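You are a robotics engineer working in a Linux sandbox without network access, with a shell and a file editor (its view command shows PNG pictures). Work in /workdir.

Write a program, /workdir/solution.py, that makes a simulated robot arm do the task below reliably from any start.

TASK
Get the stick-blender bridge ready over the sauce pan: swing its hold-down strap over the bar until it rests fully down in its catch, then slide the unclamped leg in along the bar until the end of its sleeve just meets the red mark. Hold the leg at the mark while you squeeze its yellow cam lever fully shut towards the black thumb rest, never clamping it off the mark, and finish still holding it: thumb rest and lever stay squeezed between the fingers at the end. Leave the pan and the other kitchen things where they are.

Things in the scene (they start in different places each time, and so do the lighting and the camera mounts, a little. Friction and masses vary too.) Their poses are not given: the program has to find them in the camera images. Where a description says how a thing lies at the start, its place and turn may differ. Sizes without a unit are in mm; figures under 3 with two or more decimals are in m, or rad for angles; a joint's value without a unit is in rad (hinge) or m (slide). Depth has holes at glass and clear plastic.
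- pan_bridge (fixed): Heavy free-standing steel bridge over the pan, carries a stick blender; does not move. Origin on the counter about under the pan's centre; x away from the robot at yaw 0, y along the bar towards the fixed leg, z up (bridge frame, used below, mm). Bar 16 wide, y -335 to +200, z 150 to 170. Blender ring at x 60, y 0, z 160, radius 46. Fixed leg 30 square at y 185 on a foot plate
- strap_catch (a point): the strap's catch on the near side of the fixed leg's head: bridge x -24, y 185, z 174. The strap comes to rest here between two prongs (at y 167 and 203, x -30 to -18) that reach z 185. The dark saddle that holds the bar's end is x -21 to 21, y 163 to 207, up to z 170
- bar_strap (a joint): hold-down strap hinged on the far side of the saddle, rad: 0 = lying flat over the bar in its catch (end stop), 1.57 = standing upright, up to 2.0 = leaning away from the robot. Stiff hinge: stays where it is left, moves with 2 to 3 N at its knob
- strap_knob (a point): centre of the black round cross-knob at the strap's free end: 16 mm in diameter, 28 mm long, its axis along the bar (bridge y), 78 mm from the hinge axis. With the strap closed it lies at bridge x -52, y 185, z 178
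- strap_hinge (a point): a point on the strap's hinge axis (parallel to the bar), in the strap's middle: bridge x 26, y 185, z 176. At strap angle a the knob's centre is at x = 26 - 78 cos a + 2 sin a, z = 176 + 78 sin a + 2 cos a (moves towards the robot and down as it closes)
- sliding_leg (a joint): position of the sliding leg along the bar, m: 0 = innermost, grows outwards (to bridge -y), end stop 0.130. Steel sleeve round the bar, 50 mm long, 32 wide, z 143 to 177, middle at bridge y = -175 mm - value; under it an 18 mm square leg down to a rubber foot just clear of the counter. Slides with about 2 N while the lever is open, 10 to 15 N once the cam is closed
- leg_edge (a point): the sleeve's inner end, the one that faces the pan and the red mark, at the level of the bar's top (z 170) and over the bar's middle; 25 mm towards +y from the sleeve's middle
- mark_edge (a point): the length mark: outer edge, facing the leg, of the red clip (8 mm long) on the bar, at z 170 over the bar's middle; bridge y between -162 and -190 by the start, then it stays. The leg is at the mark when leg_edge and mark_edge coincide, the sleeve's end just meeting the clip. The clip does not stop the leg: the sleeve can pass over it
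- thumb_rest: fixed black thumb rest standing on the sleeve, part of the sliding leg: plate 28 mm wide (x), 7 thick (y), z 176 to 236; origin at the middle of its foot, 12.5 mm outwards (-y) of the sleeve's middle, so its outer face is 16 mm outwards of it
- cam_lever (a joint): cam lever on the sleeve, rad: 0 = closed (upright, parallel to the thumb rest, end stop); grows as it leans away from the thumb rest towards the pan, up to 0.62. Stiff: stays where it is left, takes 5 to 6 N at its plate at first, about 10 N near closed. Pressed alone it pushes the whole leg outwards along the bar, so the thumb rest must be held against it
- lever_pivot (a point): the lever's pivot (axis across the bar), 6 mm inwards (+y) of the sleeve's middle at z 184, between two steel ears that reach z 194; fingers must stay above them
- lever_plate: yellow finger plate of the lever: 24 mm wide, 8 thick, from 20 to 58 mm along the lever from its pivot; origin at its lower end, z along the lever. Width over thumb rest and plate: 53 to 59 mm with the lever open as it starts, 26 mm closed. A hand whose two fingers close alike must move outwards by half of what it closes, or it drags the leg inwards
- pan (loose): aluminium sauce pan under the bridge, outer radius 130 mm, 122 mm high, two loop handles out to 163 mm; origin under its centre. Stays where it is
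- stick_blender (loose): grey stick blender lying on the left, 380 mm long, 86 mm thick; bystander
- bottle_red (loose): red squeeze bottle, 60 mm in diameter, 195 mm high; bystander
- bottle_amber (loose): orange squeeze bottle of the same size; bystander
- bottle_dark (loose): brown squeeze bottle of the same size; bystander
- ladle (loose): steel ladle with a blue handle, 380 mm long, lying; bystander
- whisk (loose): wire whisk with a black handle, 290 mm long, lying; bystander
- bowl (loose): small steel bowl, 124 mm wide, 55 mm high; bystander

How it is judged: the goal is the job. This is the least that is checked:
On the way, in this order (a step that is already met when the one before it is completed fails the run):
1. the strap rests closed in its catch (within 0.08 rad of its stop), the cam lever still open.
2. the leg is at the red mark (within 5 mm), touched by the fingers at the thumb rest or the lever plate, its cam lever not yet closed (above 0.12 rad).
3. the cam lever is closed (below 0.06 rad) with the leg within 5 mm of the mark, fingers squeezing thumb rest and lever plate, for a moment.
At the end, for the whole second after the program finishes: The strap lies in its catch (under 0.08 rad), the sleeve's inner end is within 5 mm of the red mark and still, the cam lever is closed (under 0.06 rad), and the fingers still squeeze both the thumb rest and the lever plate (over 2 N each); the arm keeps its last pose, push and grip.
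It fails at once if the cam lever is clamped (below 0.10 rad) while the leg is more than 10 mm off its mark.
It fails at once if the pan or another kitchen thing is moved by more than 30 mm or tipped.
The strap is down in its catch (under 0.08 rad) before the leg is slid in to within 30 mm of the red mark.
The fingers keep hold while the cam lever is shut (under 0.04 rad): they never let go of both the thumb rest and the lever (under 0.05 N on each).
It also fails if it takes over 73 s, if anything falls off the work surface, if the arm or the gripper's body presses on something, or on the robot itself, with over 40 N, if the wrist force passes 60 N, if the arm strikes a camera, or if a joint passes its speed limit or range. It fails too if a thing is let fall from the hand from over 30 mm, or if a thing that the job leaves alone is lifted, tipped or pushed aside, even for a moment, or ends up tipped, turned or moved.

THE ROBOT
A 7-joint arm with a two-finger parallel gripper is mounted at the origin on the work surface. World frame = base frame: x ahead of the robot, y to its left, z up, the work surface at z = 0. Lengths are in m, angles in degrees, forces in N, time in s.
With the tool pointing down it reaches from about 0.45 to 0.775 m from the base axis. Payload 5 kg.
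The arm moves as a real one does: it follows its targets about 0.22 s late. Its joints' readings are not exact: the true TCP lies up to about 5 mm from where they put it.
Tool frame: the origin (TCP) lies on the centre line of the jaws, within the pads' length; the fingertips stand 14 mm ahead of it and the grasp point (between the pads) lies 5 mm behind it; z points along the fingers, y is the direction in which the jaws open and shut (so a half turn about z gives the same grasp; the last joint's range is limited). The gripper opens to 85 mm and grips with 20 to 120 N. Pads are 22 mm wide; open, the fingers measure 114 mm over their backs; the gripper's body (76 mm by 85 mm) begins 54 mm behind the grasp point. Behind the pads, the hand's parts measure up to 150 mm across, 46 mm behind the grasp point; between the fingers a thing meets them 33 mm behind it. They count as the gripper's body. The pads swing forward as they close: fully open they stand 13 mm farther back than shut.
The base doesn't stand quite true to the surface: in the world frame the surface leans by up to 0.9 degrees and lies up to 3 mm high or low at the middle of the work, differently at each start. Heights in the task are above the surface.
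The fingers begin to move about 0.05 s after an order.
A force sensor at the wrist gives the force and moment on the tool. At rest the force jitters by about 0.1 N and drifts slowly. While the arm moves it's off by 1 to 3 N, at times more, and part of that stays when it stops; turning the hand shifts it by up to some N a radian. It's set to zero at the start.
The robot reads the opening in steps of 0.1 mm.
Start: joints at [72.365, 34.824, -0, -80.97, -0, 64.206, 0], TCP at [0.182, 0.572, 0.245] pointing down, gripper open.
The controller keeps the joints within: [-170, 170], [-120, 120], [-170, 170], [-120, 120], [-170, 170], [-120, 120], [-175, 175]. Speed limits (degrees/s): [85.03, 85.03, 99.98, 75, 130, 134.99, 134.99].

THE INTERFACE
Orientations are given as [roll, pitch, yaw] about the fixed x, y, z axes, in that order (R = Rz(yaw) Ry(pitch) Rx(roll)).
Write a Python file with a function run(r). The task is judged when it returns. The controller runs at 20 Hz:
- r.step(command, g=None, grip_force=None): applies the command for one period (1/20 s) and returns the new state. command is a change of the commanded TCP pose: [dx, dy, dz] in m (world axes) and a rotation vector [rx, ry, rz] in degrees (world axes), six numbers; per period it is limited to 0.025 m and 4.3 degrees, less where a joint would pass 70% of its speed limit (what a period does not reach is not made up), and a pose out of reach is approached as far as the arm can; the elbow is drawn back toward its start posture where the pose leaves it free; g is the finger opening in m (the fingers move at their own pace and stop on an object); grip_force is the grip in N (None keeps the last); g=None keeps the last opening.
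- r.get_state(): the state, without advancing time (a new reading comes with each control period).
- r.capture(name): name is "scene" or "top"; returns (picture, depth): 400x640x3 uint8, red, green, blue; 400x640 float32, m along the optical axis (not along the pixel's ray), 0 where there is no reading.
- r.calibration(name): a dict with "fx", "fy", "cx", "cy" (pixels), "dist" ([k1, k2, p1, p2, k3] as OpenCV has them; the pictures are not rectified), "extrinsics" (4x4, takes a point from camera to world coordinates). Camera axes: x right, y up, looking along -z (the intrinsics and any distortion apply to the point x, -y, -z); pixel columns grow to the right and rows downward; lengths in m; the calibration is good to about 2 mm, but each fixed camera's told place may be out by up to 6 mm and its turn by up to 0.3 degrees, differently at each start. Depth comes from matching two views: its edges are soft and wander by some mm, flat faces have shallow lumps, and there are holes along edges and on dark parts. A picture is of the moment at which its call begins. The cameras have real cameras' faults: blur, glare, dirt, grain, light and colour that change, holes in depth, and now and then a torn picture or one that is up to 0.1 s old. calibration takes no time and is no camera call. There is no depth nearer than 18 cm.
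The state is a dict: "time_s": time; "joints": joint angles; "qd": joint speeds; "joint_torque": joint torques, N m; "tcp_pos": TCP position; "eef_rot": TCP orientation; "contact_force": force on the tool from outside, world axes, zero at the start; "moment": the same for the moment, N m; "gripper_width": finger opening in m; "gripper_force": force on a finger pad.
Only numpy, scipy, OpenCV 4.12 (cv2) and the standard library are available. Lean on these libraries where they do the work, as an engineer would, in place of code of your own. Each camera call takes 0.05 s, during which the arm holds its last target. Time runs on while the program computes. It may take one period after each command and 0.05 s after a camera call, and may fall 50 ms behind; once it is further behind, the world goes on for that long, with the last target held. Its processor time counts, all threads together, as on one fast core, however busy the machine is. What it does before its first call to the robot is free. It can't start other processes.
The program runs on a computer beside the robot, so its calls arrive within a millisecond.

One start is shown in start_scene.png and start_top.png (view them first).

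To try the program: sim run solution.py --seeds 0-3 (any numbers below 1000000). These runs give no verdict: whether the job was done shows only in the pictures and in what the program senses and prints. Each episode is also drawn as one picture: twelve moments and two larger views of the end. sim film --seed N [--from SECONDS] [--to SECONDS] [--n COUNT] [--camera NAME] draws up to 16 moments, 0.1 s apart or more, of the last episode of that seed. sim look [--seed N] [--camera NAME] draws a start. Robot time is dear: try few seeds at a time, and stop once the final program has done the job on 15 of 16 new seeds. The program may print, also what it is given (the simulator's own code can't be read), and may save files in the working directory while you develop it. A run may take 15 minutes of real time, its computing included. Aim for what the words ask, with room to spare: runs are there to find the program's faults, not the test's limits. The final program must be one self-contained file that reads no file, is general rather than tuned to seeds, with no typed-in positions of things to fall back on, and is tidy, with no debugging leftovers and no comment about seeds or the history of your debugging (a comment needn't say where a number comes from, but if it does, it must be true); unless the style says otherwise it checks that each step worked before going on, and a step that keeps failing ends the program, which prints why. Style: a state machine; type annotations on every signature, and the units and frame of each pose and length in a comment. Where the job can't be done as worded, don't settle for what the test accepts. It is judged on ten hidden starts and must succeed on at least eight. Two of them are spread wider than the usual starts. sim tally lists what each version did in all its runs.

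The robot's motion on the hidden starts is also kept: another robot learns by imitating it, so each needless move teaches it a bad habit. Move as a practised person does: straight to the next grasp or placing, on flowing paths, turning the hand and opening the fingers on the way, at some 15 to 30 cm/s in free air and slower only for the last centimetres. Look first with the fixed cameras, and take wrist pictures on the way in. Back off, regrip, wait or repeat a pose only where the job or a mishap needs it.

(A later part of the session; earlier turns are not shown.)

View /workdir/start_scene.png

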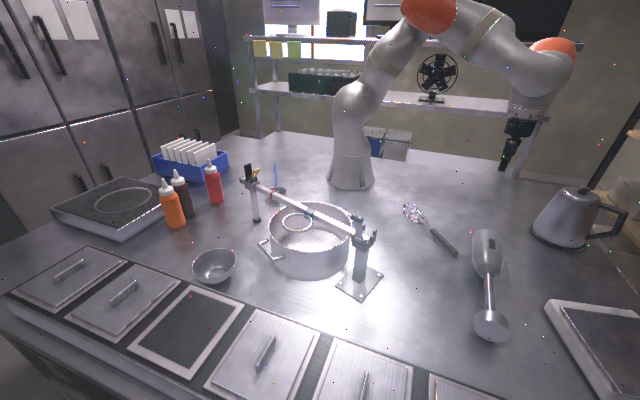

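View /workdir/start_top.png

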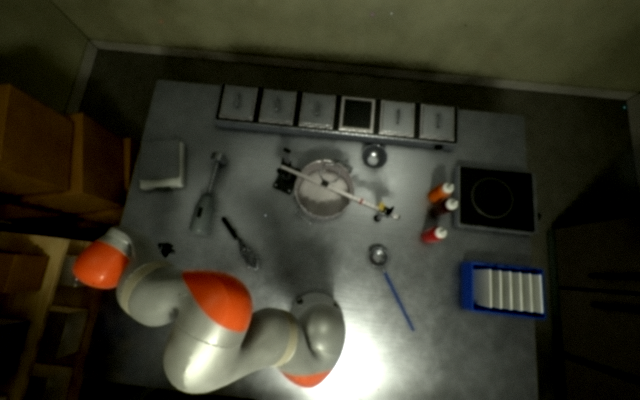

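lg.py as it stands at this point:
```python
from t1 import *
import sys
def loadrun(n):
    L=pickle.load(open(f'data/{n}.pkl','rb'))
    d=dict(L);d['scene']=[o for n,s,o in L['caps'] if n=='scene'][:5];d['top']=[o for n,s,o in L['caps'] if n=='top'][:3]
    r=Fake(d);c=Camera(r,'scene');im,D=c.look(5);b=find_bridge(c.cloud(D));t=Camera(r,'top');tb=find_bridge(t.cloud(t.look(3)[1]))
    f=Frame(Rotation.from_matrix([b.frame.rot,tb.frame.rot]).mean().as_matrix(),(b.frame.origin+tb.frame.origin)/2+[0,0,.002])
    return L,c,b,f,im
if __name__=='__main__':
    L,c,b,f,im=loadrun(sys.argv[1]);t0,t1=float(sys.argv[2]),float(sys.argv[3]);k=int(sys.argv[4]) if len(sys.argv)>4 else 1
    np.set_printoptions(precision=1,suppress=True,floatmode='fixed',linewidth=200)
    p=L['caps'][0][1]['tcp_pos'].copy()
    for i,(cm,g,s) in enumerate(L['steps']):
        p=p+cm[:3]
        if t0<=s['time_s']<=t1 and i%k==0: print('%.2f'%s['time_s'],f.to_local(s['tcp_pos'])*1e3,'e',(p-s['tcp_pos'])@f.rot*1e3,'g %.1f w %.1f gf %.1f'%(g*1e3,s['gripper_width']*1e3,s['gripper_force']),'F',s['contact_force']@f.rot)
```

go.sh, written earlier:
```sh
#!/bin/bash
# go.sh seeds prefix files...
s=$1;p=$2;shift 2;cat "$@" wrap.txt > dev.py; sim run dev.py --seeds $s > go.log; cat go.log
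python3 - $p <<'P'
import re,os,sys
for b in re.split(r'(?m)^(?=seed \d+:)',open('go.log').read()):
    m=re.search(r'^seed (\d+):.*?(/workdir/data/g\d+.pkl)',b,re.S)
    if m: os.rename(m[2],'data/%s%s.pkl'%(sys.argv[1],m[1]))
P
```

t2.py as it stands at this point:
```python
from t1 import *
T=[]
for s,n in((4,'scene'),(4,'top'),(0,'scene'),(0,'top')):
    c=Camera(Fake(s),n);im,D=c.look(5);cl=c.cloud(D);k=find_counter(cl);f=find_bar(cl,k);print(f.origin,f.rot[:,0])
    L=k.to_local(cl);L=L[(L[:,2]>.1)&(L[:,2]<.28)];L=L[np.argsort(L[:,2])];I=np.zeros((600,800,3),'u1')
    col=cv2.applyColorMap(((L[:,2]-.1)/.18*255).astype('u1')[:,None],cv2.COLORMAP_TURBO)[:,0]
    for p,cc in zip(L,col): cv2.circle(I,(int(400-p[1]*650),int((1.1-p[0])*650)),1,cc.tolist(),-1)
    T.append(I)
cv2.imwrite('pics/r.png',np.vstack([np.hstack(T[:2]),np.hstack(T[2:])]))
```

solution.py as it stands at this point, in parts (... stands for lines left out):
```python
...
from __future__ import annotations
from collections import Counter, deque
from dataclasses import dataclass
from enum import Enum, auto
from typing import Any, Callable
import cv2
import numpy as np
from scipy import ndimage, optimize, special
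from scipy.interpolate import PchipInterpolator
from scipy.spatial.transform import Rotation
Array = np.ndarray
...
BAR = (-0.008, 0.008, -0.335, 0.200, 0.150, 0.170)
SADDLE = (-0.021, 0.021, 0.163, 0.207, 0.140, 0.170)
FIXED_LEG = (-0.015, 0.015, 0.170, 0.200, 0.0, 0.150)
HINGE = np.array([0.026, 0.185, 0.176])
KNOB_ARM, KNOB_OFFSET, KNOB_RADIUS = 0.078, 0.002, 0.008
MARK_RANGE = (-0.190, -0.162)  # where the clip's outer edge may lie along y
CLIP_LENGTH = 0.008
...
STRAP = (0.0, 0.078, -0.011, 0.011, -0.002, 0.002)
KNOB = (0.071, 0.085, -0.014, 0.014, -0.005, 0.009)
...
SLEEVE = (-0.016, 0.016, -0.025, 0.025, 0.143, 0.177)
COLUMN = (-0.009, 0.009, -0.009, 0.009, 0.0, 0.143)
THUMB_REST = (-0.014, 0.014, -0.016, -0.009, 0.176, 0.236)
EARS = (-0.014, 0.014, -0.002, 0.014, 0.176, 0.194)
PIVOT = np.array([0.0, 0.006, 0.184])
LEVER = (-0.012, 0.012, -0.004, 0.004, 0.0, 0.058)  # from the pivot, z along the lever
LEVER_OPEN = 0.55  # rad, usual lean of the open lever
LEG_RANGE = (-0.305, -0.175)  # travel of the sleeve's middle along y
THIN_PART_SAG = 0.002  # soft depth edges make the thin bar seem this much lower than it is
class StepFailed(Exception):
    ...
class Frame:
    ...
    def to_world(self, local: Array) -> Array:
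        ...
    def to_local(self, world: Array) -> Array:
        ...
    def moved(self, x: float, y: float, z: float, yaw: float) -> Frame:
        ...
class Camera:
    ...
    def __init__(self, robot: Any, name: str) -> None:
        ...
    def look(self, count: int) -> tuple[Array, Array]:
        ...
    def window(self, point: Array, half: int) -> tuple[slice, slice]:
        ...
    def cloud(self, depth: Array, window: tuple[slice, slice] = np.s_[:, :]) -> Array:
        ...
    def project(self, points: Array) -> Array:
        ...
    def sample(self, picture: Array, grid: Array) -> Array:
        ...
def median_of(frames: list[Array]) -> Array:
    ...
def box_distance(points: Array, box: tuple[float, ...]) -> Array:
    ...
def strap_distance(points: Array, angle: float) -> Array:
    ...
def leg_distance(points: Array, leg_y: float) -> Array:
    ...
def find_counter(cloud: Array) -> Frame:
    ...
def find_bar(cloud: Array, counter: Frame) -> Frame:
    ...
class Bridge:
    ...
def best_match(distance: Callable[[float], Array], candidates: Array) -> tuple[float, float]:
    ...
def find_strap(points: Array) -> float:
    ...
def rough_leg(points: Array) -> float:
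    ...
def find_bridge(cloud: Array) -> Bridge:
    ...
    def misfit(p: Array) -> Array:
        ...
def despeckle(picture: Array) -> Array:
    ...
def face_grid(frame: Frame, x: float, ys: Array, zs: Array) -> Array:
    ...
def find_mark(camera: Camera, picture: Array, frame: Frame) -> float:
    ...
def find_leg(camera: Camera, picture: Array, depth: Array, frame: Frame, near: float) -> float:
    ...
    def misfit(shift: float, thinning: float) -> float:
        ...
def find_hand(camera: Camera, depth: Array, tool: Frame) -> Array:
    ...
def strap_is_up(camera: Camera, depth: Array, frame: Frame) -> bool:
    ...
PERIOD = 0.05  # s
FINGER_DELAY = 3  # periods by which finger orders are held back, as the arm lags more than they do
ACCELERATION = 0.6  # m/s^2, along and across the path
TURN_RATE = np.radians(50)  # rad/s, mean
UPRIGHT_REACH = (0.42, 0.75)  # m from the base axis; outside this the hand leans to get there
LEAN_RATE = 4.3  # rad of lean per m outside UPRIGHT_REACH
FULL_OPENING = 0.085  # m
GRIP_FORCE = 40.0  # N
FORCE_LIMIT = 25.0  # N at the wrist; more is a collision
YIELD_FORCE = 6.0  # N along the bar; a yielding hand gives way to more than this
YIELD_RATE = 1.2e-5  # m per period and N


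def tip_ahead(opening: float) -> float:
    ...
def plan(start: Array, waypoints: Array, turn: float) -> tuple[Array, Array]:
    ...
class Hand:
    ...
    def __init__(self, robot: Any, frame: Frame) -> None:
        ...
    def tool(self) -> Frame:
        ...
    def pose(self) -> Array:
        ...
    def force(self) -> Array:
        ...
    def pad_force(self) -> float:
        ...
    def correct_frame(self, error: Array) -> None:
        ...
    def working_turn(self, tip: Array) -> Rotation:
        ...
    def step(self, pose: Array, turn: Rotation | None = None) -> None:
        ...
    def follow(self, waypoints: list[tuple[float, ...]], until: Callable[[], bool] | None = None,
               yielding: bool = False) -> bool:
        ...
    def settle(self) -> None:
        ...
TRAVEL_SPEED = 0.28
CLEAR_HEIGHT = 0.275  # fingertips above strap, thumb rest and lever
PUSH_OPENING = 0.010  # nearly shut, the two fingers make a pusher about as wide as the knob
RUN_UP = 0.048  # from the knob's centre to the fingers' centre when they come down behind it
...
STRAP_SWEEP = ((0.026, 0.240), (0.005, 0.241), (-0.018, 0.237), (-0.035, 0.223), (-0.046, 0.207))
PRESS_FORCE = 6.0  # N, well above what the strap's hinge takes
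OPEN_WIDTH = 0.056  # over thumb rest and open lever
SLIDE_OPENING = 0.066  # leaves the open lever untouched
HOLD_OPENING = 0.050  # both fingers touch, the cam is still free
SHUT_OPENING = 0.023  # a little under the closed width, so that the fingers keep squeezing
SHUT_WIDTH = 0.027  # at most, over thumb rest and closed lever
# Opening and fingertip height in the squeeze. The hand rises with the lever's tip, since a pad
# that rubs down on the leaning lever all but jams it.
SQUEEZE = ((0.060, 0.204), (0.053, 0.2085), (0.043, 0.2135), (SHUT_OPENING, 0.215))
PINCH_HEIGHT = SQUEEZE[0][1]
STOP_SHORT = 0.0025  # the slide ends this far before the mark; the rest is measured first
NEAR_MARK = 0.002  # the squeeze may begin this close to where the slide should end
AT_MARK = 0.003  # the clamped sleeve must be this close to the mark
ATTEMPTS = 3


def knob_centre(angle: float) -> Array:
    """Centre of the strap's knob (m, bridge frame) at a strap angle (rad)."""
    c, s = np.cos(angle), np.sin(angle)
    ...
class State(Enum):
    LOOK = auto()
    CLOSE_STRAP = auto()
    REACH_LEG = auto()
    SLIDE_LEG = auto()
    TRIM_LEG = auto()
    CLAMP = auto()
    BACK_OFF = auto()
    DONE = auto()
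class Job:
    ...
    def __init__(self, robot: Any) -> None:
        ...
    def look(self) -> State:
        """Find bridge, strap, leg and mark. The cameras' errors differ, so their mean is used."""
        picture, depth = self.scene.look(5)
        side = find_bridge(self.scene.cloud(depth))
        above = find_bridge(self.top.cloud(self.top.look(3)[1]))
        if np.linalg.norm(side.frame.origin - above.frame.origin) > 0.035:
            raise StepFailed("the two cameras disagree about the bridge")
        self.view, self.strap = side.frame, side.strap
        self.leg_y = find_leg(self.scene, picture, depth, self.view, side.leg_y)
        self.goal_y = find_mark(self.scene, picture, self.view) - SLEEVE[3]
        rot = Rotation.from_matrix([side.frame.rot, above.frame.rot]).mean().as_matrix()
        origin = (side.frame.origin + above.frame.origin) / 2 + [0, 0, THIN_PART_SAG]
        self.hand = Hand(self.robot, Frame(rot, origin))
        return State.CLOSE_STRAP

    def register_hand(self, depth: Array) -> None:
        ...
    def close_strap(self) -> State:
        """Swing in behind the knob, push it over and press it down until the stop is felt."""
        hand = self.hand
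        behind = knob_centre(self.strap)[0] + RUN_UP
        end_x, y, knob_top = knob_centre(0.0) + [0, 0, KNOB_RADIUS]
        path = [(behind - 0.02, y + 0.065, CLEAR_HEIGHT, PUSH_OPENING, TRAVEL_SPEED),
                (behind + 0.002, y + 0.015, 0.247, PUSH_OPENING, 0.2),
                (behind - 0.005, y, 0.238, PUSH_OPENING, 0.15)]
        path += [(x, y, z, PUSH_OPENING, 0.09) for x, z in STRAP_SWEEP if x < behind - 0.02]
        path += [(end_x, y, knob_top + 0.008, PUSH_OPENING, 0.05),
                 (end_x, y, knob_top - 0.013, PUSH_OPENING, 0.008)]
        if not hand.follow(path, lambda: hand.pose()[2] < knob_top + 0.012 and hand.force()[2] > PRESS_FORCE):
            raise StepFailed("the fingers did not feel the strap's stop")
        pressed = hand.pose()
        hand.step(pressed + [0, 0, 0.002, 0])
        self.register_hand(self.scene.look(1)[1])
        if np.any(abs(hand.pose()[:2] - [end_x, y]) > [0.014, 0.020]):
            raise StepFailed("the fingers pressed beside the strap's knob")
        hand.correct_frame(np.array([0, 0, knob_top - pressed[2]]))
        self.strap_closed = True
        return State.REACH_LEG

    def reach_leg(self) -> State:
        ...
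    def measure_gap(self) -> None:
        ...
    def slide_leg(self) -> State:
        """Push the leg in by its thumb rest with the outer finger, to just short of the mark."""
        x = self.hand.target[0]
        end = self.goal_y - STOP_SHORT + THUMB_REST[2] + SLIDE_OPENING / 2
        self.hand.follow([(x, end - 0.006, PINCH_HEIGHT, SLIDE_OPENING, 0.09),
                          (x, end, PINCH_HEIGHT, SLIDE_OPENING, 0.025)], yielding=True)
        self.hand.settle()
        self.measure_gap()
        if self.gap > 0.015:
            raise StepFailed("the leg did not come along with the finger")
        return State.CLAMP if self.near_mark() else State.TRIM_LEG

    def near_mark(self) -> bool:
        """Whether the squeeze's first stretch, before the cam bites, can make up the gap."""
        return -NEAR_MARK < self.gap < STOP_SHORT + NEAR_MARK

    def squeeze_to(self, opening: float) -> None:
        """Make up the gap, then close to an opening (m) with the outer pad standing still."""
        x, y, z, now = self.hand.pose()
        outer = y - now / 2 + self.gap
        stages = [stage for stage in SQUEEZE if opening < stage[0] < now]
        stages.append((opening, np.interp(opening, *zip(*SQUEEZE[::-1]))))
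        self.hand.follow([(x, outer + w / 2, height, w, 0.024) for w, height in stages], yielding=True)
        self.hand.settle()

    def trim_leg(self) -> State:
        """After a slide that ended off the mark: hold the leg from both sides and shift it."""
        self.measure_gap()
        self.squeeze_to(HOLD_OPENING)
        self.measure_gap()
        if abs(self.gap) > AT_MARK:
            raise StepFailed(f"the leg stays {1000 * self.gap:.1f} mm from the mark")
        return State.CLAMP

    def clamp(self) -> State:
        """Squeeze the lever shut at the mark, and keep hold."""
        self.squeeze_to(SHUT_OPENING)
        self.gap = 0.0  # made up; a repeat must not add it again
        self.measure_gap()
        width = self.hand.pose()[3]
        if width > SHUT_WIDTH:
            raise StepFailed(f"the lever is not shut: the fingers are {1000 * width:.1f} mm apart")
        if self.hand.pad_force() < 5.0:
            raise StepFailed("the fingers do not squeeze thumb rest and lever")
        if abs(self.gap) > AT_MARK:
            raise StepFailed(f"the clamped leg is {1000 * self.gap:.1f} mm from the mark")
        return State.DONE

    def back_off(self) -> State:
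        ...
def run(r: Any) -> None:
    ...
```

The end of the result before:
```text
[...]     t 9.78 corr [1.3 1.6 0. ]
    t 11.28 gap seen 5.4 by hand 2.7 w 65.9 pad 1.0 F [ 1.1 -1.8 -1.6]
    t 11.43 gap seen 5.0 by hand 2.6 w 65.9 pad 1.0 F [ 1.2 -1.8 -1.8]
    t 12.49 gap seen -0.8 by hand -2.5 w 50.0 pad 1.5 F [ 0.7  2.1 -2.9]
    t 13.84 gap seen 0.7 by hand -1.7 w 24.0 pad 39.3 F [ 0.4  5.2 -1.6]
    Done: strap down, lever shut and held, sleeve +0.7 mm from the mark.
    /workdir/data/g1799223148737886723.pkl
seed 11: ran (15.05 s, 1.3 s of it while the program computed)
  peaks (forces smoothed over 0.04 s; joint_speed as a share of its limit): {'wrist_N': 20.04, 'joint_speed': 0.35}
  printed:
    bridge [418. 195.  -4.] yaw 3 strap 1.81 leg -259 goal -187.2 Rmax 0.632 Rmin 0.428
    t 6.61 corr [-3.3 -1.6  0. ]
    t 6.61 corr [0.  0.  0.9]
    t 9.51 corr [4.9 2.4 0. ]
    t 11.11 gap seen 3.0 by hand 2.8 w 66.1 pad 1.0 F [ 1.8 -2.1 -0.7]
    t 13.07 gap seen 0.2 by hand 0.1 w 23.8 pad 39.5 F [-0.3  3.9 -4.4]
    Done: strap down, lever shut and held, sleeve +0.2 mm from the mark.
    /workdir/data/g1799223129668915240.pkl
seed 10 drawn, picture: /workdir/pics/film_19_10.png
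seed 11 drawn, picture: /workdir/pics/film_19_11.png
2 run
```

```bash
cd /workdir; python3 lg.py c11 2.4 6.9 3; python3 lg.py c11 9 13.2 2; cat > ze.py <<'E'
from lg import *
T=[]
for n in sys.argv[1:]:
    L,c,b,f,im=loadrun(n);I=np.mean([o[0] for k,s,o in L['caps'] if k=='scene'][-4:],0);row=[]
    for p,w in(([0,-.2,.2],32),([0,.185,.185],32)):
        u,v=c.project(b.frame.to_world(p)).astype(int);J=I[v-30:v+30,u-w:u+w,::-1]
        row.append(cv2.resize((255*np.clip(J/np.percentile(J,99),0,1)**.8).astype('u1'),None,fx=5,fy=5,interpolation=cv2.INTER_CUBIC))
    J=np.hstack(row);cv2.putText(J,n,(5,20),0,.7,(0,255,255),2);T.append(J)
while len(T)%3: T.append(T[0]*0)
cv2.imwrite('pics/r.png',np.vstack([np.hstack(T[i:i+3]) for i in range(0,len(T),3)]))
E
python3 ze.py c10 c11
```

View /workdir/pics/r.png

```text
2.41 [  2.5 316.7 286.9] e [ 37.6 -29.4   1.8] g 18.5 w 20.8 gf 0.0 F [ 0.5 -1.1  0.9]
2.56 [ 29.7 295.8 288.1] e [ 33.5 -32.3   0.8] g 13.3 w 14.9 gf 0.0 F [0.3 0.5 0.8]
2.71 [ 53.6 273.2 288.6] e [ 23.5 -27.1  -0.2] g 10.4 w 11.1 gf 0.0 F [ 0.2 -0.3 -0.1]
2.86 [ 70.8 253.6 287.9] e [ 18.4 -28.0 -10.0] g 10.0 w 10.0 gf 0.0 F [ 0.3 -0.2  1.0]
3.01 [ 84.1 233.5 280.6] e [ 11.9 -29.5 -17.2] g 10.0 w 10.0 gf 0.0 F [0.4 0.7 0.7]
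3.16 [ 92.5 212.7 268.6] e [  0.6 -23.6 -14.2] g 10.0 w 10.0 gf 0.0 F [ 0.5 -0.1  0.2]
3.31 [ 93.2 196.2 258.7] e [ -7.3 -11.2  -6.7] g 10.0 w 10.0 gf 0.0 F [ 0.3 -0.5 -0.7]
3.46 [ 87.7 188.1 253.9] e [-15.1  -3.1  -1.6] g 10.0 w 10.0 gf 0.0 F [ 0.8 -0.5  0.3]
3.61 [ 77.0 185.8 252.7] e [-17.8  -0.8   0.0] g 10.0 w 10.0 gf 0.0 F [-0.0 -0.6  0.3]
3.76 [ 64.6 185.3 252.9] e [-18.8  -0.3   0.3] g 10.0 w 10.0 gf 1.5 F [3.0 0.8 3.0]
3.91 [ 51.2 185.2 253.2] e [-18.9  -0.2   0.4] g 10.0 w 10.0 gf 1.2 F [2.3 1.0 1.8]
4.06 [ 37.8 185.2 253.6] e [-18.8  -0.2   0.7] g 10.0 w 10.0 gf 1.1 F [ 1.8  0.9 -2.0]
4.21 [ 24.4 185.1 254.1] e [-18.8  -0.1   0.8] g 10.0 w 10.0 gf 1.4 F [ 2.1  0.0 -2.8]
4.36 [ 11.0 185.1 254.6] e [-18.8  -0.1  -1.0] g 10.0 w 10.0 gf 1.5 F [ 4.1  0.1 -2.7]
4.51 [ -2.3 185.1 253.8] e [-18.3  -0.1  -4.0] g 10.0 w 10.0 gf 0.7 F [1.4 0.4 0.6]
4.66 [-15.2 185.2 250.7] e [-15.8  -0.2  -9.4] g 10.0 w 10.0 gf 0.5 F [0.8 0.2 1.6]
4.81 [-26.3 185.2 244.0] e [-13.3  -0.2 -12.9] g 10.0 w 10.0 gf 0.5 F [0.6 0.6 1.5]
4.96 [-35.7 185.2 234.7] e [-10.4  -0.2 -13.9] g 10.0 w 10.0 gf 0.6 F [ 1.0 -0.3  1.1]
5.11 [-42.9 185.1 225.1] e [ -7.0  -0.1 -10.6] g 10.0 w 10.0 gf 0.5 F [0.0 0.4 1.5]
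5.26 [-47.8 185.1 217.4] e [-4.2 -0.1 -9.6] g 10.0 w 10.0 gf 0.6 F [ 0.7 -0.0  1.7]
5.41 [-50.6 185.1 210.9] e [-1.4 -0.1 -4.9] g 10.0 w 10.0 gf 0.6 F [0.5 0.1 1.3]
5.56 [-51.6 185.1 207.4] e [-0.4 -0.1 -2.6] g 10.0 w 10.0 gf 0.6 F [0.5 0.5 1.3]
5.71 [-51.9 185.1 205.5] e [-0.1 -0.1 -1.9] g 10.0 w 10.0 gf 0.7 F [-0.8  0.3  1.5]
5.86 [-52.1 185.1 204.1] e [ 0.1 -0.1 -1.7] g 10.0 w 10.0 gf 0.8 F [-1.5  0.2  1.9]
6.01 [-52.1 185.0 202.9] e [ 0.1 -0.0 -1.7] g 10.0 w 10.0 gf 0.8 F [-1.5  0.3  1.9]
6.16 [-52.1 185.0 201.7] e [ 0.1 -0.0 -1.7] g 10.0 w 10.0 gf 0.8 F [-1.8  0.2  1.9]
6.31 [-52.1 185.0 200.5] e [ 0.1 -0.0 -1.7] g 10.0 w 10.0 gf 0.8 F [-2.0  0.2  1.8]
6.46 [-52.1 185.0 199.3] e [ 0.1 -0.0 -1.7] g 10.0 w 10.0 gf 0.8 F [-1.8  0.1  1.7]
6.66 [-52.1 185.1 199.1] e [ 0.0 -0.1  2.8] g 10.0 w 10.0 gf 2.9 F [-3.1 -0.9  6.0]
6.81 [-52.1 184.9 201.4] e [ 0.0 -1.2 11.1] g 10.0 w 10.0 gf 0.0 F [-0.1  0.8 -0.8]
9.01 [   3.6 -238.5  255.5] e [ -0.3  -6.8 -16.2] g 85.0 w 84.9 gf 0.0 F [-0.3 -1.1  0.7]
9.11 [   3.5 -242.4  248.2] e [ -0.2  -3.1 -19.8] g 85.0 w 84.9 gf 0.0 F [-0.6 -0.8  0.6]
9.21 [   3.5 -244.2  239.1] e [ -0.2  -1.4 -20.7] g 85.0 w 84.9 gf 0.0 F [ 0.2 -1.0  0.8]
9.31 [   3.5 -245.0  229.2] e [ -0.2  -0.6 -18.7] g 85.0 w 84.9 gf 0.0 F [-0.4  0.6  0.2]
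9.41 [   3.4 -245.3  220.1] e [ -0.1  -0.2 -15.1] g 85.0 w 84.9 gf 0.0 F [-0.3  0.5 -0.1]
9.56 [   3.4 -245.5  209.7] e [-0.1  0.6 -5.5] g 85.0 w 84.9 gf 0.0 F [-0.3 -0.1 -0.9]
9.66 [   3.3 -245.3  206.5] e [ 0.0  5.8 -1.2] g 85.0 w 84.9 gf 0.0 F [ 0.1 -0.3 -0.1]
9.76 [   3.3 -243.0  205.5] e [ 0.0 12.1  1.1] g 83.5 w 84.6 gf 0.0 F [-0.5 -0.2  0.1]
9.86 [   3.3 -237.8  205.8] e [ 0.0 15.4  1.9] g 79.6 w 81.8 gf 0.0 F [-0.7 -0.2  0.6]
9.96 [   3.4 -230.8  206.7] e [-0.1 17.1  1.9] g 75.8 w 77.8 gf 1.3 F [ 0.1 -2.7 -1.7]
10.06 [   3.5 -222.8  207.6] e [-0.2 17.8  1.6] g 72.6 w 74.3 gf 1.3 F [ 1.0 -2.9 -1.8]
10.16 [   3.5 -214.4  208.4] e [-0.2 18.1  1.2] g 70.0 w 71.3 gf 1.3 F [ 1.2 -2.5 -1.7]
10.26 [   3.5 -205.8  209.0] e [-0.2 18.2  0.8] g 68.0 w 69.0 gf 1.3 F [ 1.7 -2.4 -1.8]
10.36 [   3.6 -197.2  209.5] e [-0.3 16.6  0.5] g 66.7 w 67.3 gf 1.3 F [ 1.8 -2.6 -1.7]
10.46 [   3.6 -189.1  209.8] e [-0.3 11.2  0.2] g 66.1 w 66.3 gf 1.2 F [ 2.0 -1.4 -1.0]
10.56 [   3.6 -183.3  209.9] e [-0.2  7.8  0.1] g 66.0 w 66.1 gf 1.1 F [ 2.1 -1.9 -1.1]
10.66 [   3.5 -179.3  210.0] e [-0.2  5.7  0.0] g 66.0 w 66.1 gf 1.1 F [ 1.6 -2.0 -0.8]
10.76 [   3.5 -176.4  210.0] e [-0.2  2.8 -0.0] g 66.0 w 66.1 gf 1.1 F [ 1.8 -1.8 -0.9]
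10.86 [   3.5 -174.8  210.0] e [-0.2  1.3 -0.0] g 66.0 w 66.1 gf 1.0 F [ 1.9 -2.0 -0.8]
10.96 [   3.5 -174.1  210.0] e [-0.2  0.6 -0.0] g 66.0 w 66.1 gf 1.0 F [ 1.9 -2.1 -0.6]
11.26 [   3.4 -173.7  210.0] e [-0.0  0.0  0.9] g 66.0 w 66.1 gf 1.0 F [ 1.6 -2.3 -0.9]
11.36 [   3.4 -173.7  210.3] e [ 0.1 -0.6  2.0] g 64.6 w 65.9 gf 0.8 F [ 0.0 -1.5 -1.4]
11.46 [   3.4 -174.0  211.1] e [ 0.1 -1.5  3.2] g 60.0 w 62.4 gf 1.0 F [-0.1 -1.9 -2.1]
11.56 [   3.4 -175.2  212.5] e [ 0.1 -1.6  4.0] g 56.8 w 58.2 gf 4.5 F [  0.3 -10.1  -8.2]
11.66 [   3.2 -176.3  214.1] e [ 0.2 -1.9  4.3] g 55.0 w 55.9 gf 4.2 F [-0.1 -8.8 -7.8]
11.76 [   3.2 -177.3  216.1] e [ 0.2 -2.1  4.4] g 52.9 w 54.1 gf 4.2 F [ 0.1 -3.3 -7.5]
11.86 [   3.2 -178.5  218.0] e [ 0.2 -2.3  4.3] g 50.4 w 51.8 gf 4.8 F [-0.6 -3.8 -7.8]
11.96 [   3.2 -179.7  220.0] e [ 0.3 -2.5  3.8] g 47.9 w 49.2 gf 4.2 F [-0.5 -3.4 -7.5]
12.06 [   3.2 -181.1  221.8] e [ 0.2 -2.7  3.0] g 45.1 w 46.7 gf 4.1 F [-0.8 -2.5 -6.5]
12.16 [   3.2 -182.5  223.2] e [ 0.2 -2.9  2.3] g 42.0 w 43.8 gf 6.7 F [-1.4 -2.1 -2.2]
12.26 [   3.3 -184.1  224.3] e [ 0.2 -3.0  1.9] g 38.8 w 40.7 gf 7.3 F [-1.4 -2.9 -2.2]
12.36 [   3.3 -185.7  225.2] e [ 0.2 -3.0  1.5] g 35.5 w 37.4 gf 6.9 F [-1.2 -2.2 -1.5]
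12.46 [   3.3 -187.4  225.9] e [ 0.1 -3.0  1.2] g 32.2 w 34.1 gf 6.8 F [-0.9 -2.2 -1.7]
12.56 [   3.3 -189.0  226.5] e [ 0.1 -3.0  0.9] g 28.9 w 30.7 gf 6.4 F [-1.0 -2.6 -2.1]
12.66 [   3.3 -190.6  226.9] e [ 0.1 -1.9  0.6] g 25.6 w 27.5 gf 6.3 F [-1.0 -2.9 -2.9]
12.76 [   3.3 -191.8  227.3] e [ 0.1 -0.7  0.2] g 23.0 w 24.6 gf 29.0 F [-1.2 -2.3 -2.6]
12.86 [   3.3 -192.1  227.3] e [ 0.1 -0.4  0.1] g 23.0 w 24.0 gf 39.4 F [-1.0  1.1 -2.5]
```

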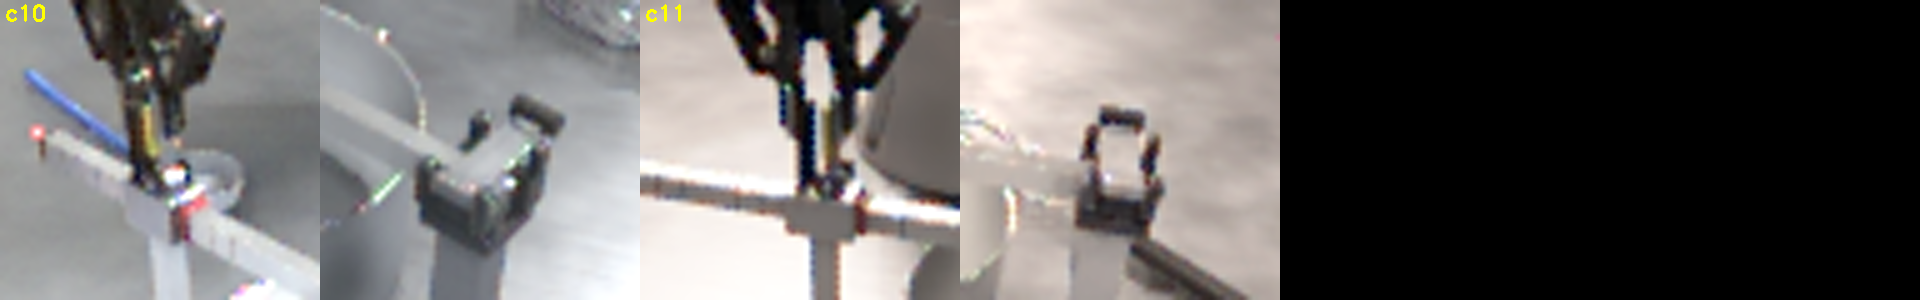

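```bash
cd /workdir; python3 - <<'E'
s=open('solution.py').read()
def rep(a,b):
    global s
    assert s.count(a)==1,a
    s=s.replace(a,b)
rep("GRIP_FORCE = 40.0","GRIP_FORCE = 32.0")
rep('''STOP_SHORT = 0.0025  # the slide ends this far before the mark; the rest is measured first
NEAR_MARK = 0.002  # the squeeze may begin this close to where the slide should end
''','''STOP_SHORT = 0.004  # the slide ends this far before the mark; the rest is measured first
SMALL_GAP = (-0.002, 0.009)  # made up in the squeeze's first stretch, before the cam bites
''')
rep('''        return State.CLAMP if self.near_mark() else State.TRIM_LEG

    def near_mark(self) -> bool:
        """Whether the squeeze's first stretch, before the cam bites, can make up the gap."""
        return -NEAR_MARK < self.gap < STOP_SHORT + NEAR_MARK
''','''        return State.CLAMP if SMALL_GAP[0] < self.gap < SMALL_GAP[1] else State.TRIM_LEG
''')
rep("self.gap > 0.015","self.gap > 0.02")
rep('''        x, y, z, now = self.hand.pose()
        outer = y - now / 2 + self.gap
''','''        x, y, _, now = self.hand.pose()
        outer, self.gap = y - now / 2 + self.gap, 0.0
''')
rep('''        self.gap = 0.0  # made up; a repeat must not add it again
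''','')
rep('''        self.measure_gap()
        self.squeeze_to(HOLD''','''        self.squeeze_to(HOLD''')
rep('''        above = find_bridge(self.top.cloud(self.top.look(3)[1]))
        if np.linalg.norm(side.frame.origin - above.frame.origin) > 0.035:
            raise StepFailed("the two cameras disagree about the bridge")
''','''        try:
            above = find_bridge(self.top.cloud(self.top.look(3)[1]))
            if np.linalg.norm(side.frame.origin - above.frame.origin) > 0.035:
                raise StepFailed("it puts the bridge somewhere else")
        except StepFailed as reason:
            print(f"Going on without the top camera: {reason}")
            above = side
''')
open('solution.py','w').write(s)
E
./go.sh 0-7 d solution.py dbg.py | grep -v -e workdir/data -e drawn -e printed; python3 ze.py d{0..7}
```

View /workdir/pics/r.png

```text
seed 0: ran (15.39 s, 0.99 s of it while the program computed)
  peaks (forces smoothed over 0.04 s; joint_speed as a share of its limit): {'wrist_N': 20.63, 'joint_speed': 0.36}
    bridge [431. 133.   9.] yaw 12 strap 1.82 leg -292 goal -197.5 Rmax 0.588 Rmin 0.477
    t 7.22 corr [ 1.6  1.5 -0. ]
    t 7.22 corr [0.  0.  4.5]
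    t 10.22 corr [ 1.5  2.9 -0. ]
    t 12.19 gap seen 4.4 by hand 4.2 w 66.1 pad 1.0 F [ 2.9 -3.  -1.4]
    t 13.99 gap seen 0.0 by hand -0.1 w 24.3 pad 31.4 F [ 1.1  5.8 -0.3]
    Done: strap down, lever shut and held, sleeve +0.0 mm from the mark.
seed 1: ran (13.07 s, 0.82 s of it while the program computed)
  peaks (forces smoothed over 0.04 s; joint_speed as a share of its limit): {'wrist_N': 15.77, 'joint_speed': 0.33}
    bridge [443. 199.  -7.] yaw 29 strap 1.54 leg -252 goal -204.7 Rmax 0.577 Rmin 0.546
    t 5.62 corr [1.8 8.3 0. ]
    t 5.62 corr [ 0.   0.  -3.3]
    t 8.53 corr [2.9 0.2 0. ]
    t 9.88 gap seen 2.7 by hand 4.3 w 66.1 pad 1.0 F [ 0.8 -1.6 -1.4]
    t 11.68 gap seen 0.3 by hand 1.6 w 24.3 pad 31.3 F [-0.4  6.1  1. ]
    Done: strap down, lever shut and held, sleeve +0.3 mm from the mark.
seed 2: ran (14.77 s, 0.72 s of it while the program computed)
  peaks (forces smoothed over 0.04 s; joint_speed as a share of its limit): {'wrist_N': 21.58, 'joint_speed': 0.31}
    bridge [555.  47.  -6.] yaw 8 strap 1.63 leg -285 goal -194.5 Rmax 0.655 Rmin 0.599
    t 6.83 corr [1.8 6.6 0. ]
    t 6.83 corr [ 0.   0.  -0.7]
    t 9.82 corr [3.2 3.7 0. ]
    t 11.57 gap seen 5.4 by hand 4.3 w 66.1 pad 1.0 F [ 1.4 -2.6 -0.9]
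    t 13.38 gap seen 1.3 by hand -0.3 w 24.4 pad 31.6 F [-1.2 -0.2 -3.9]
    Done: strap down, lever shut and held, sleeve +1.3 mm from the mark.
seed 3: ran (15.36 s, 0.91 s of it while the program computed)
  peaks (forces smoothed over 0.04 s; joint_speed as a share of its limit): {'wrist_N': 19.25, 'joint_speed': 0.34}
    bridge [499.  45.  -2.] yaw -15 strap 1.72 leg -278 goal -189.2 Rmax 0.658 Rmin 0.469
    t 7.05 corr [2.  0.2 0. ]
    t 7.05 corr [0.  0.  0.1]
    t 10.00 corr [1.8 3.8 0. ]
    t 11.91 gap seen 5.5 by hand 4.2 w 66.1 pad 1.0 F [ 2.  -2.6 -1. ]
    t 13.80 gap seen 0.4 by hand -0.9 w 24.3 pad 31.8 F [ 0.3  2.6 -6.9]
    Done: strap down, lever shut and held, sleeve +0.4 mm from the mark.
seed 4: ran (14.8 s, 1.1 s of it while the program computed)
  peaks (forces smoothed over 0.04 s; joint_speed as a share of its limit): {'wrist_N': 15.12, 'joint_speed': 0.32}
    bridge [625. -30.   5.] yaw -1 strap 1.56 leg -260 goal -205.2 Rmax 0.722 Rmin 0.667
    t 7.24 corr [-1.1  4.3 -0. ]
    t 7.24 corr [ 0.   0.  -3.3]
    t 10.14 corr [ 2.9  1.2 -0. ]
    t 11.54 gap seen 4.9 by hand 4.3 w 66.1 pad 1.0 F [ 1.3 -0.9 -1.2]
    t 13.40 gap seen -0.2 by hand -0.4 w 24.3 pad 31.5 F [-0.8  4.8 -0.8]
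    Done: strap down, lever shut and held, sleeve -0.2 mm from the mark.
seed 5: ran (13.91 s, 0.51 s of it while the program computed)
  peaks (forces smoothed over 0.04 s; joint_speed as a share of its limit): {'wrist_N': 14.83, 'joint_speed': 0.31}
    bridge [636.  77.   2.] yaw 12 strap 1.47 leg -256 goal -206.7 Rmax 0.718 Rmin 0.692
    t 6.40 corr [ 3.6  0.3 -0. ]
    t 6.40 corr [ 0.   0.  -0.7]
    t 9.30 corr [ 0.5  1.9 -0. ]
    t 10.71 gap seen 4.6 by hand 4.3 w 66.1 pad 1.0 F [ 1.4 -2.2 -1.3]
    t 12.51 gap seen -0.1 by hand 0.0 w 24.3 pad 31.5 F [-1.2  0.7 -2.9]
    Done: strap down, lever shut and held, sleeve -0.1 mm from the mark.
seed 6: ran (14.74 s, 0.79 s of it while the program computed)
  peaks (forces smoothed over 0.04 s; joint_speed as a share of its limit): {'wrist_N': 23.41, 'joint_speed': 0.34}
    bridge [479. 126.   1.] yaw 2 strap 1.44 leg -287 goal -194.0 Rmax 0.624 Rmin 0.494
    t 6.69 corr [ 0.1 -0.2  0. ]
    t 6.69 corr [0.  0.  1.9]
    t 9.69 corr [2.5 1.3 0. ]
    t 11.54 gap seen 5.3 by hand 4.2 w 66.1 pad 1.0 F [ 2.1 -2.8  0.1]
    t 13.34 gap seen 0.5 by hand -0.2 w 24.3 pad 31.7 F [ 0.6  1.1 -4.9]
    Done: strap down, lever shut and held, sleeve +0.5 mm from the mark.
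seed 7: ran (14.36 s, 0.66 s of it while the program computed)
  peaks (forces smoothed over 0.04 s; joint_speed as a share of its limit): {'wrist_N': 20.7, 'joint_speed': 0.34}
    bridge [444. 130.   1.] yaw -3 strap 1.26 leg -287 goal -189.5 Rmax 0.592 Rmin 0.437
    t 6.21 corr [-2.9  2.2  0. ]
    t 6.21 corr [ 0.   0.  -0.3]
    t 9.21 corr [2.8 1.5 0. ]
    t 11.11 gap seen 5.8 by hand 4.2 w 66.1 pad 1.0 F [ 2.2 -2.6 -1. ]
    t 12.96 gap seen 0.8 by hand -1.2 w 24.3 pad 31.7 F [ 0.2  2.6 -5.1]
    Done: strap down, lever shut and held, sleeve +0.8 mm from the mark.
8 run
```

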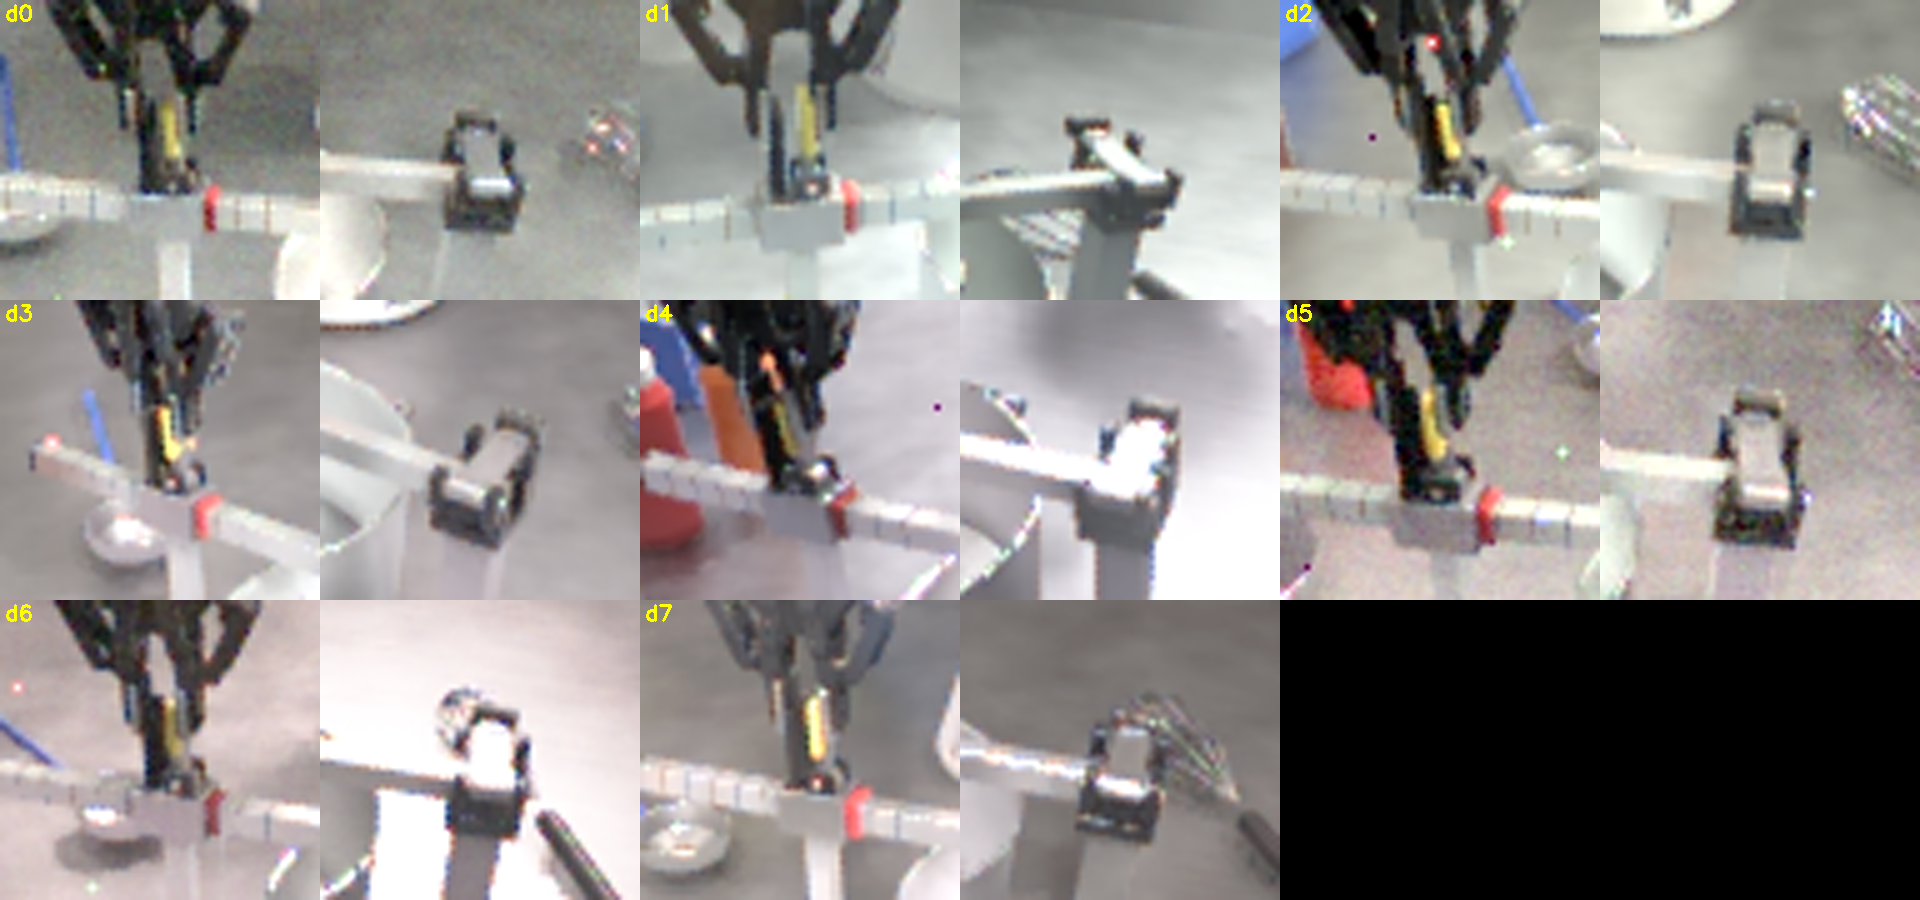

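```bash
cd /workdir; python3 - <<'E'
s=open('solution.py').read()
a='''                (behind - 0.005, y, 0.238, PUSH_OPENING, 0.15)]'''
assert a in s
s=s.replace(a,'''                (behind - 0.005, y, start_z, PUSH_OPENING, 0.15)]''')
s=s.replace('''        end_x, y, knob_top =''','''        start_z = 0.238 - 0.015 * max(self.strap - np.pi / 2, 0)  # a knob leaning away is lower
        end_x, y, knob_top =''')
s=s.replace("(behind + 0.002, y + 0.015, 0.247,","(behind + 0.002, y + 0.015, start_z + 0.009,")
open('solution.py','w').write(s)
E
cat > e1.py <<'E'
UPRIGHT_REACH=(0.53,0.67)
E
cat > e2.py <<'E'
_l2=Job.look
def _l3(s):
    o=_l2(s);s.hand.correct_frame(np.array([0.022,0,0.0]));return o
Job.look=_l3
E
cat > e3.py <<'E'
STOP_SHORT=0.014
_l2=Job.look
def _l3(s):
    o=_l2(s);s.hand.correct_frame(np.array([-0.010,0.008,0.004]));return o
Job.look=_l3
E
F="grep -v -e workdir/data -e drawn -e printed"
./go.sh 10 e solution.py dbg.py e1.py | $F; ./go.sh 8 e solution.py dbg.py e2.py | $F; ./go.sh 9 e solution.py dbg.py e3.py | $F
cat > sc.py <<'E'
from lg import *
for n in ['d%d'%i for i in range(8)]+['e8','e9','e10']:
    L,c,b,f,im=loadrun(n);o=[]
    S=[o[1] for k,s,o in L['caps'] if k=='scene']
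    for D in [S[0]]+S[-7:]:
        x,y,z=b.frame.to_local(c.cloud(D)).T;m=(abs(x)<.08)&(abs(y-.185)<.018)&(z<.27)
        o.append((int((z[m]>.194).sum()),round(float(np.sort(z[m])[-8]*1e3))))
    print(n,o)
E
python3 sc.py; python3 ze.py e8 e9 e10
```

View /workdir/pics/r.png

```text
seed 10: ran (13.8 s, 0.05 s of it while the program computed)
  peaks (forces smoothed over 0.04 s; joint_speed as a share of its limit): {'wrist_N': 13.99, 'joint_speed': 0.44}
    bridge [559.  86.  -1.] yaw -23 strap 1.45 leg -268 goal -206.5 Rmax 0.730 Rmin 0.493
    t 6.15 corr [-2.8  2.9 -0. ]
    t 6.15 corr [ 0.   0.  -2.6]
    t 9.10 corr [2.7 1.7 0. ]
    t 10.55 gap seen 6.1 by hand 4.3 w 66.1 pad 1.0 F [ 1.2 -1.6 -1.4]
    t 12.40 gap seen -0.0 by hand -1.8 w 24.3 pad 31.6 F [-0.5  6.9 -2.9]
    Done: strap down, lever shut and held, sleeve -0.0 mm from the mark.
1 run
seed 8: ran (21.4 s, 0.15 s of it while the program computed)
  peaks (forces smoothed over 0.04 s; joint_speed as a share of its limit): {'wrist_N': 19.98, 'joint_speed': 0.4}
    bridge [526.  72.  -4.] yaw -2 strap 1.73 leg -286 goal -185.0 Rmax 0.671 Rmin 0.533
    t 0.55 corr [22.  0.  0.]
    CLOSE_STRAP failed: the fingers did not feel the strap's stop
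    t 9.75 corr [-17.9   1.6   0. ]
    t 13.30 corr [-0.3 -0.   0. ]
    t 13.30 corr [ 0.  0. -1.]
    t 16.30 corr [0.  0.7 0. ]
    t 18.20 gap seen 5.1 by hand 4.3 w 66.1 pad 1.0 F [ 1.8 -0.7 -0.9]
    t 20.00 gap seen 0.3 by hand -0.4 w 24.3 pad 31.8 F [-0.6  1.4 -6.5]
    Done: strap down, lever shut and held, sleeve +0.3 mm from the mark.
1 run
seed 9: ran (17.72 s, 0.27 s of it while the program computed)
  peaks (forces smoothed over 0.04 s; joint_speed as a share of its limit): {'wrist_N': 35.59, 'joint_speed': 0.32}
    bridge [508. 113.  -6.] yaw -7 strap 1.82 leg -256 goal -193.0 Rmax 0.689 Rmin 0.492
    t 0.67 corr [-10.   8.   4.]
    CLOSE_STRAP failed: the hand ran into something
    BACK_OFF failed: the hand ran into something
    t 6.42 corr [10.4 -3.3 -0. ]
    t 9.42 corr [-0.1 -0.3 -0. ]
    t 9.42 corr [ 0.   0.  -6.7]
    t 12.27 corr [2.9 0.1 0. ]
    t 13.67 gap seen 15.2 by hand 14.2 w 65.9 pad 1.0 F [ 0.6 -2.6 -2. ]
    t 15.07 gap seen 0.7 by hand -0.3 w 50.1 pad 8.7 F [  0.  -10.  -14.4]
    t 16.32 gap seen 0.6 by hand -0.4 w 24.4 pad 31.8 F [-0.3 -0.9 -7.5]
    Done: strap down, lever shut and held, sleeve +0.6 mm from the mark.
1 run
d0 [(81, 254), (0, 182), (0, 182), (0, 183), (0, 183), (0, 183), (0, 183), (0, 183)]
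d1 [(89, 260), (0, 183), (0, 183), (0, 184), (0, 184), (0, 182), (0, 184), (0, 183)]
d2 [(129, 259), (0, 182), (0, 183), (0, 183), (0, 183), (0, 183), (0, 183), (0, 183)]
d3 [(106, 257), (0, 184), (0, 184), (0, 184), (0, 184), (0, 184), (0, 185), (0, 184)]
d4 [(137, 259), (0, 183), (0, 183), (0, 183), (0, 183), (0, 183), (0, 184), (0, 182)]
d5 [(148, 259), (0, 183), (0, 184), (0, 183), (0, 184), (0, 184), (0, 183), (0, 184)]
d6 [(130, 258), (0, 184), (0, 184), (0, 184), (0, 183), (0, 185), (0, 184), (0, 184)]
d7 [(126, 257), (0, 184), (0, 183), (0, 183), (0, 184), (0, 183), (0, 183), (0, 183)]
e8 [(92, 254), (0, 184), (0, 184), (0, 185), (0, 184), (0, 184), (0, 184), (0, 184)]
e9 [(105, 256), (0, 184), (0, 185), (0, 184), (0, 185), (0, 185), (0, 184), (0, 184)]
e10 [(162, 260), (0, 184), (0, 185), (0, 184), (0, 185), (0, 184), (0, 184), (0, 185)]
```

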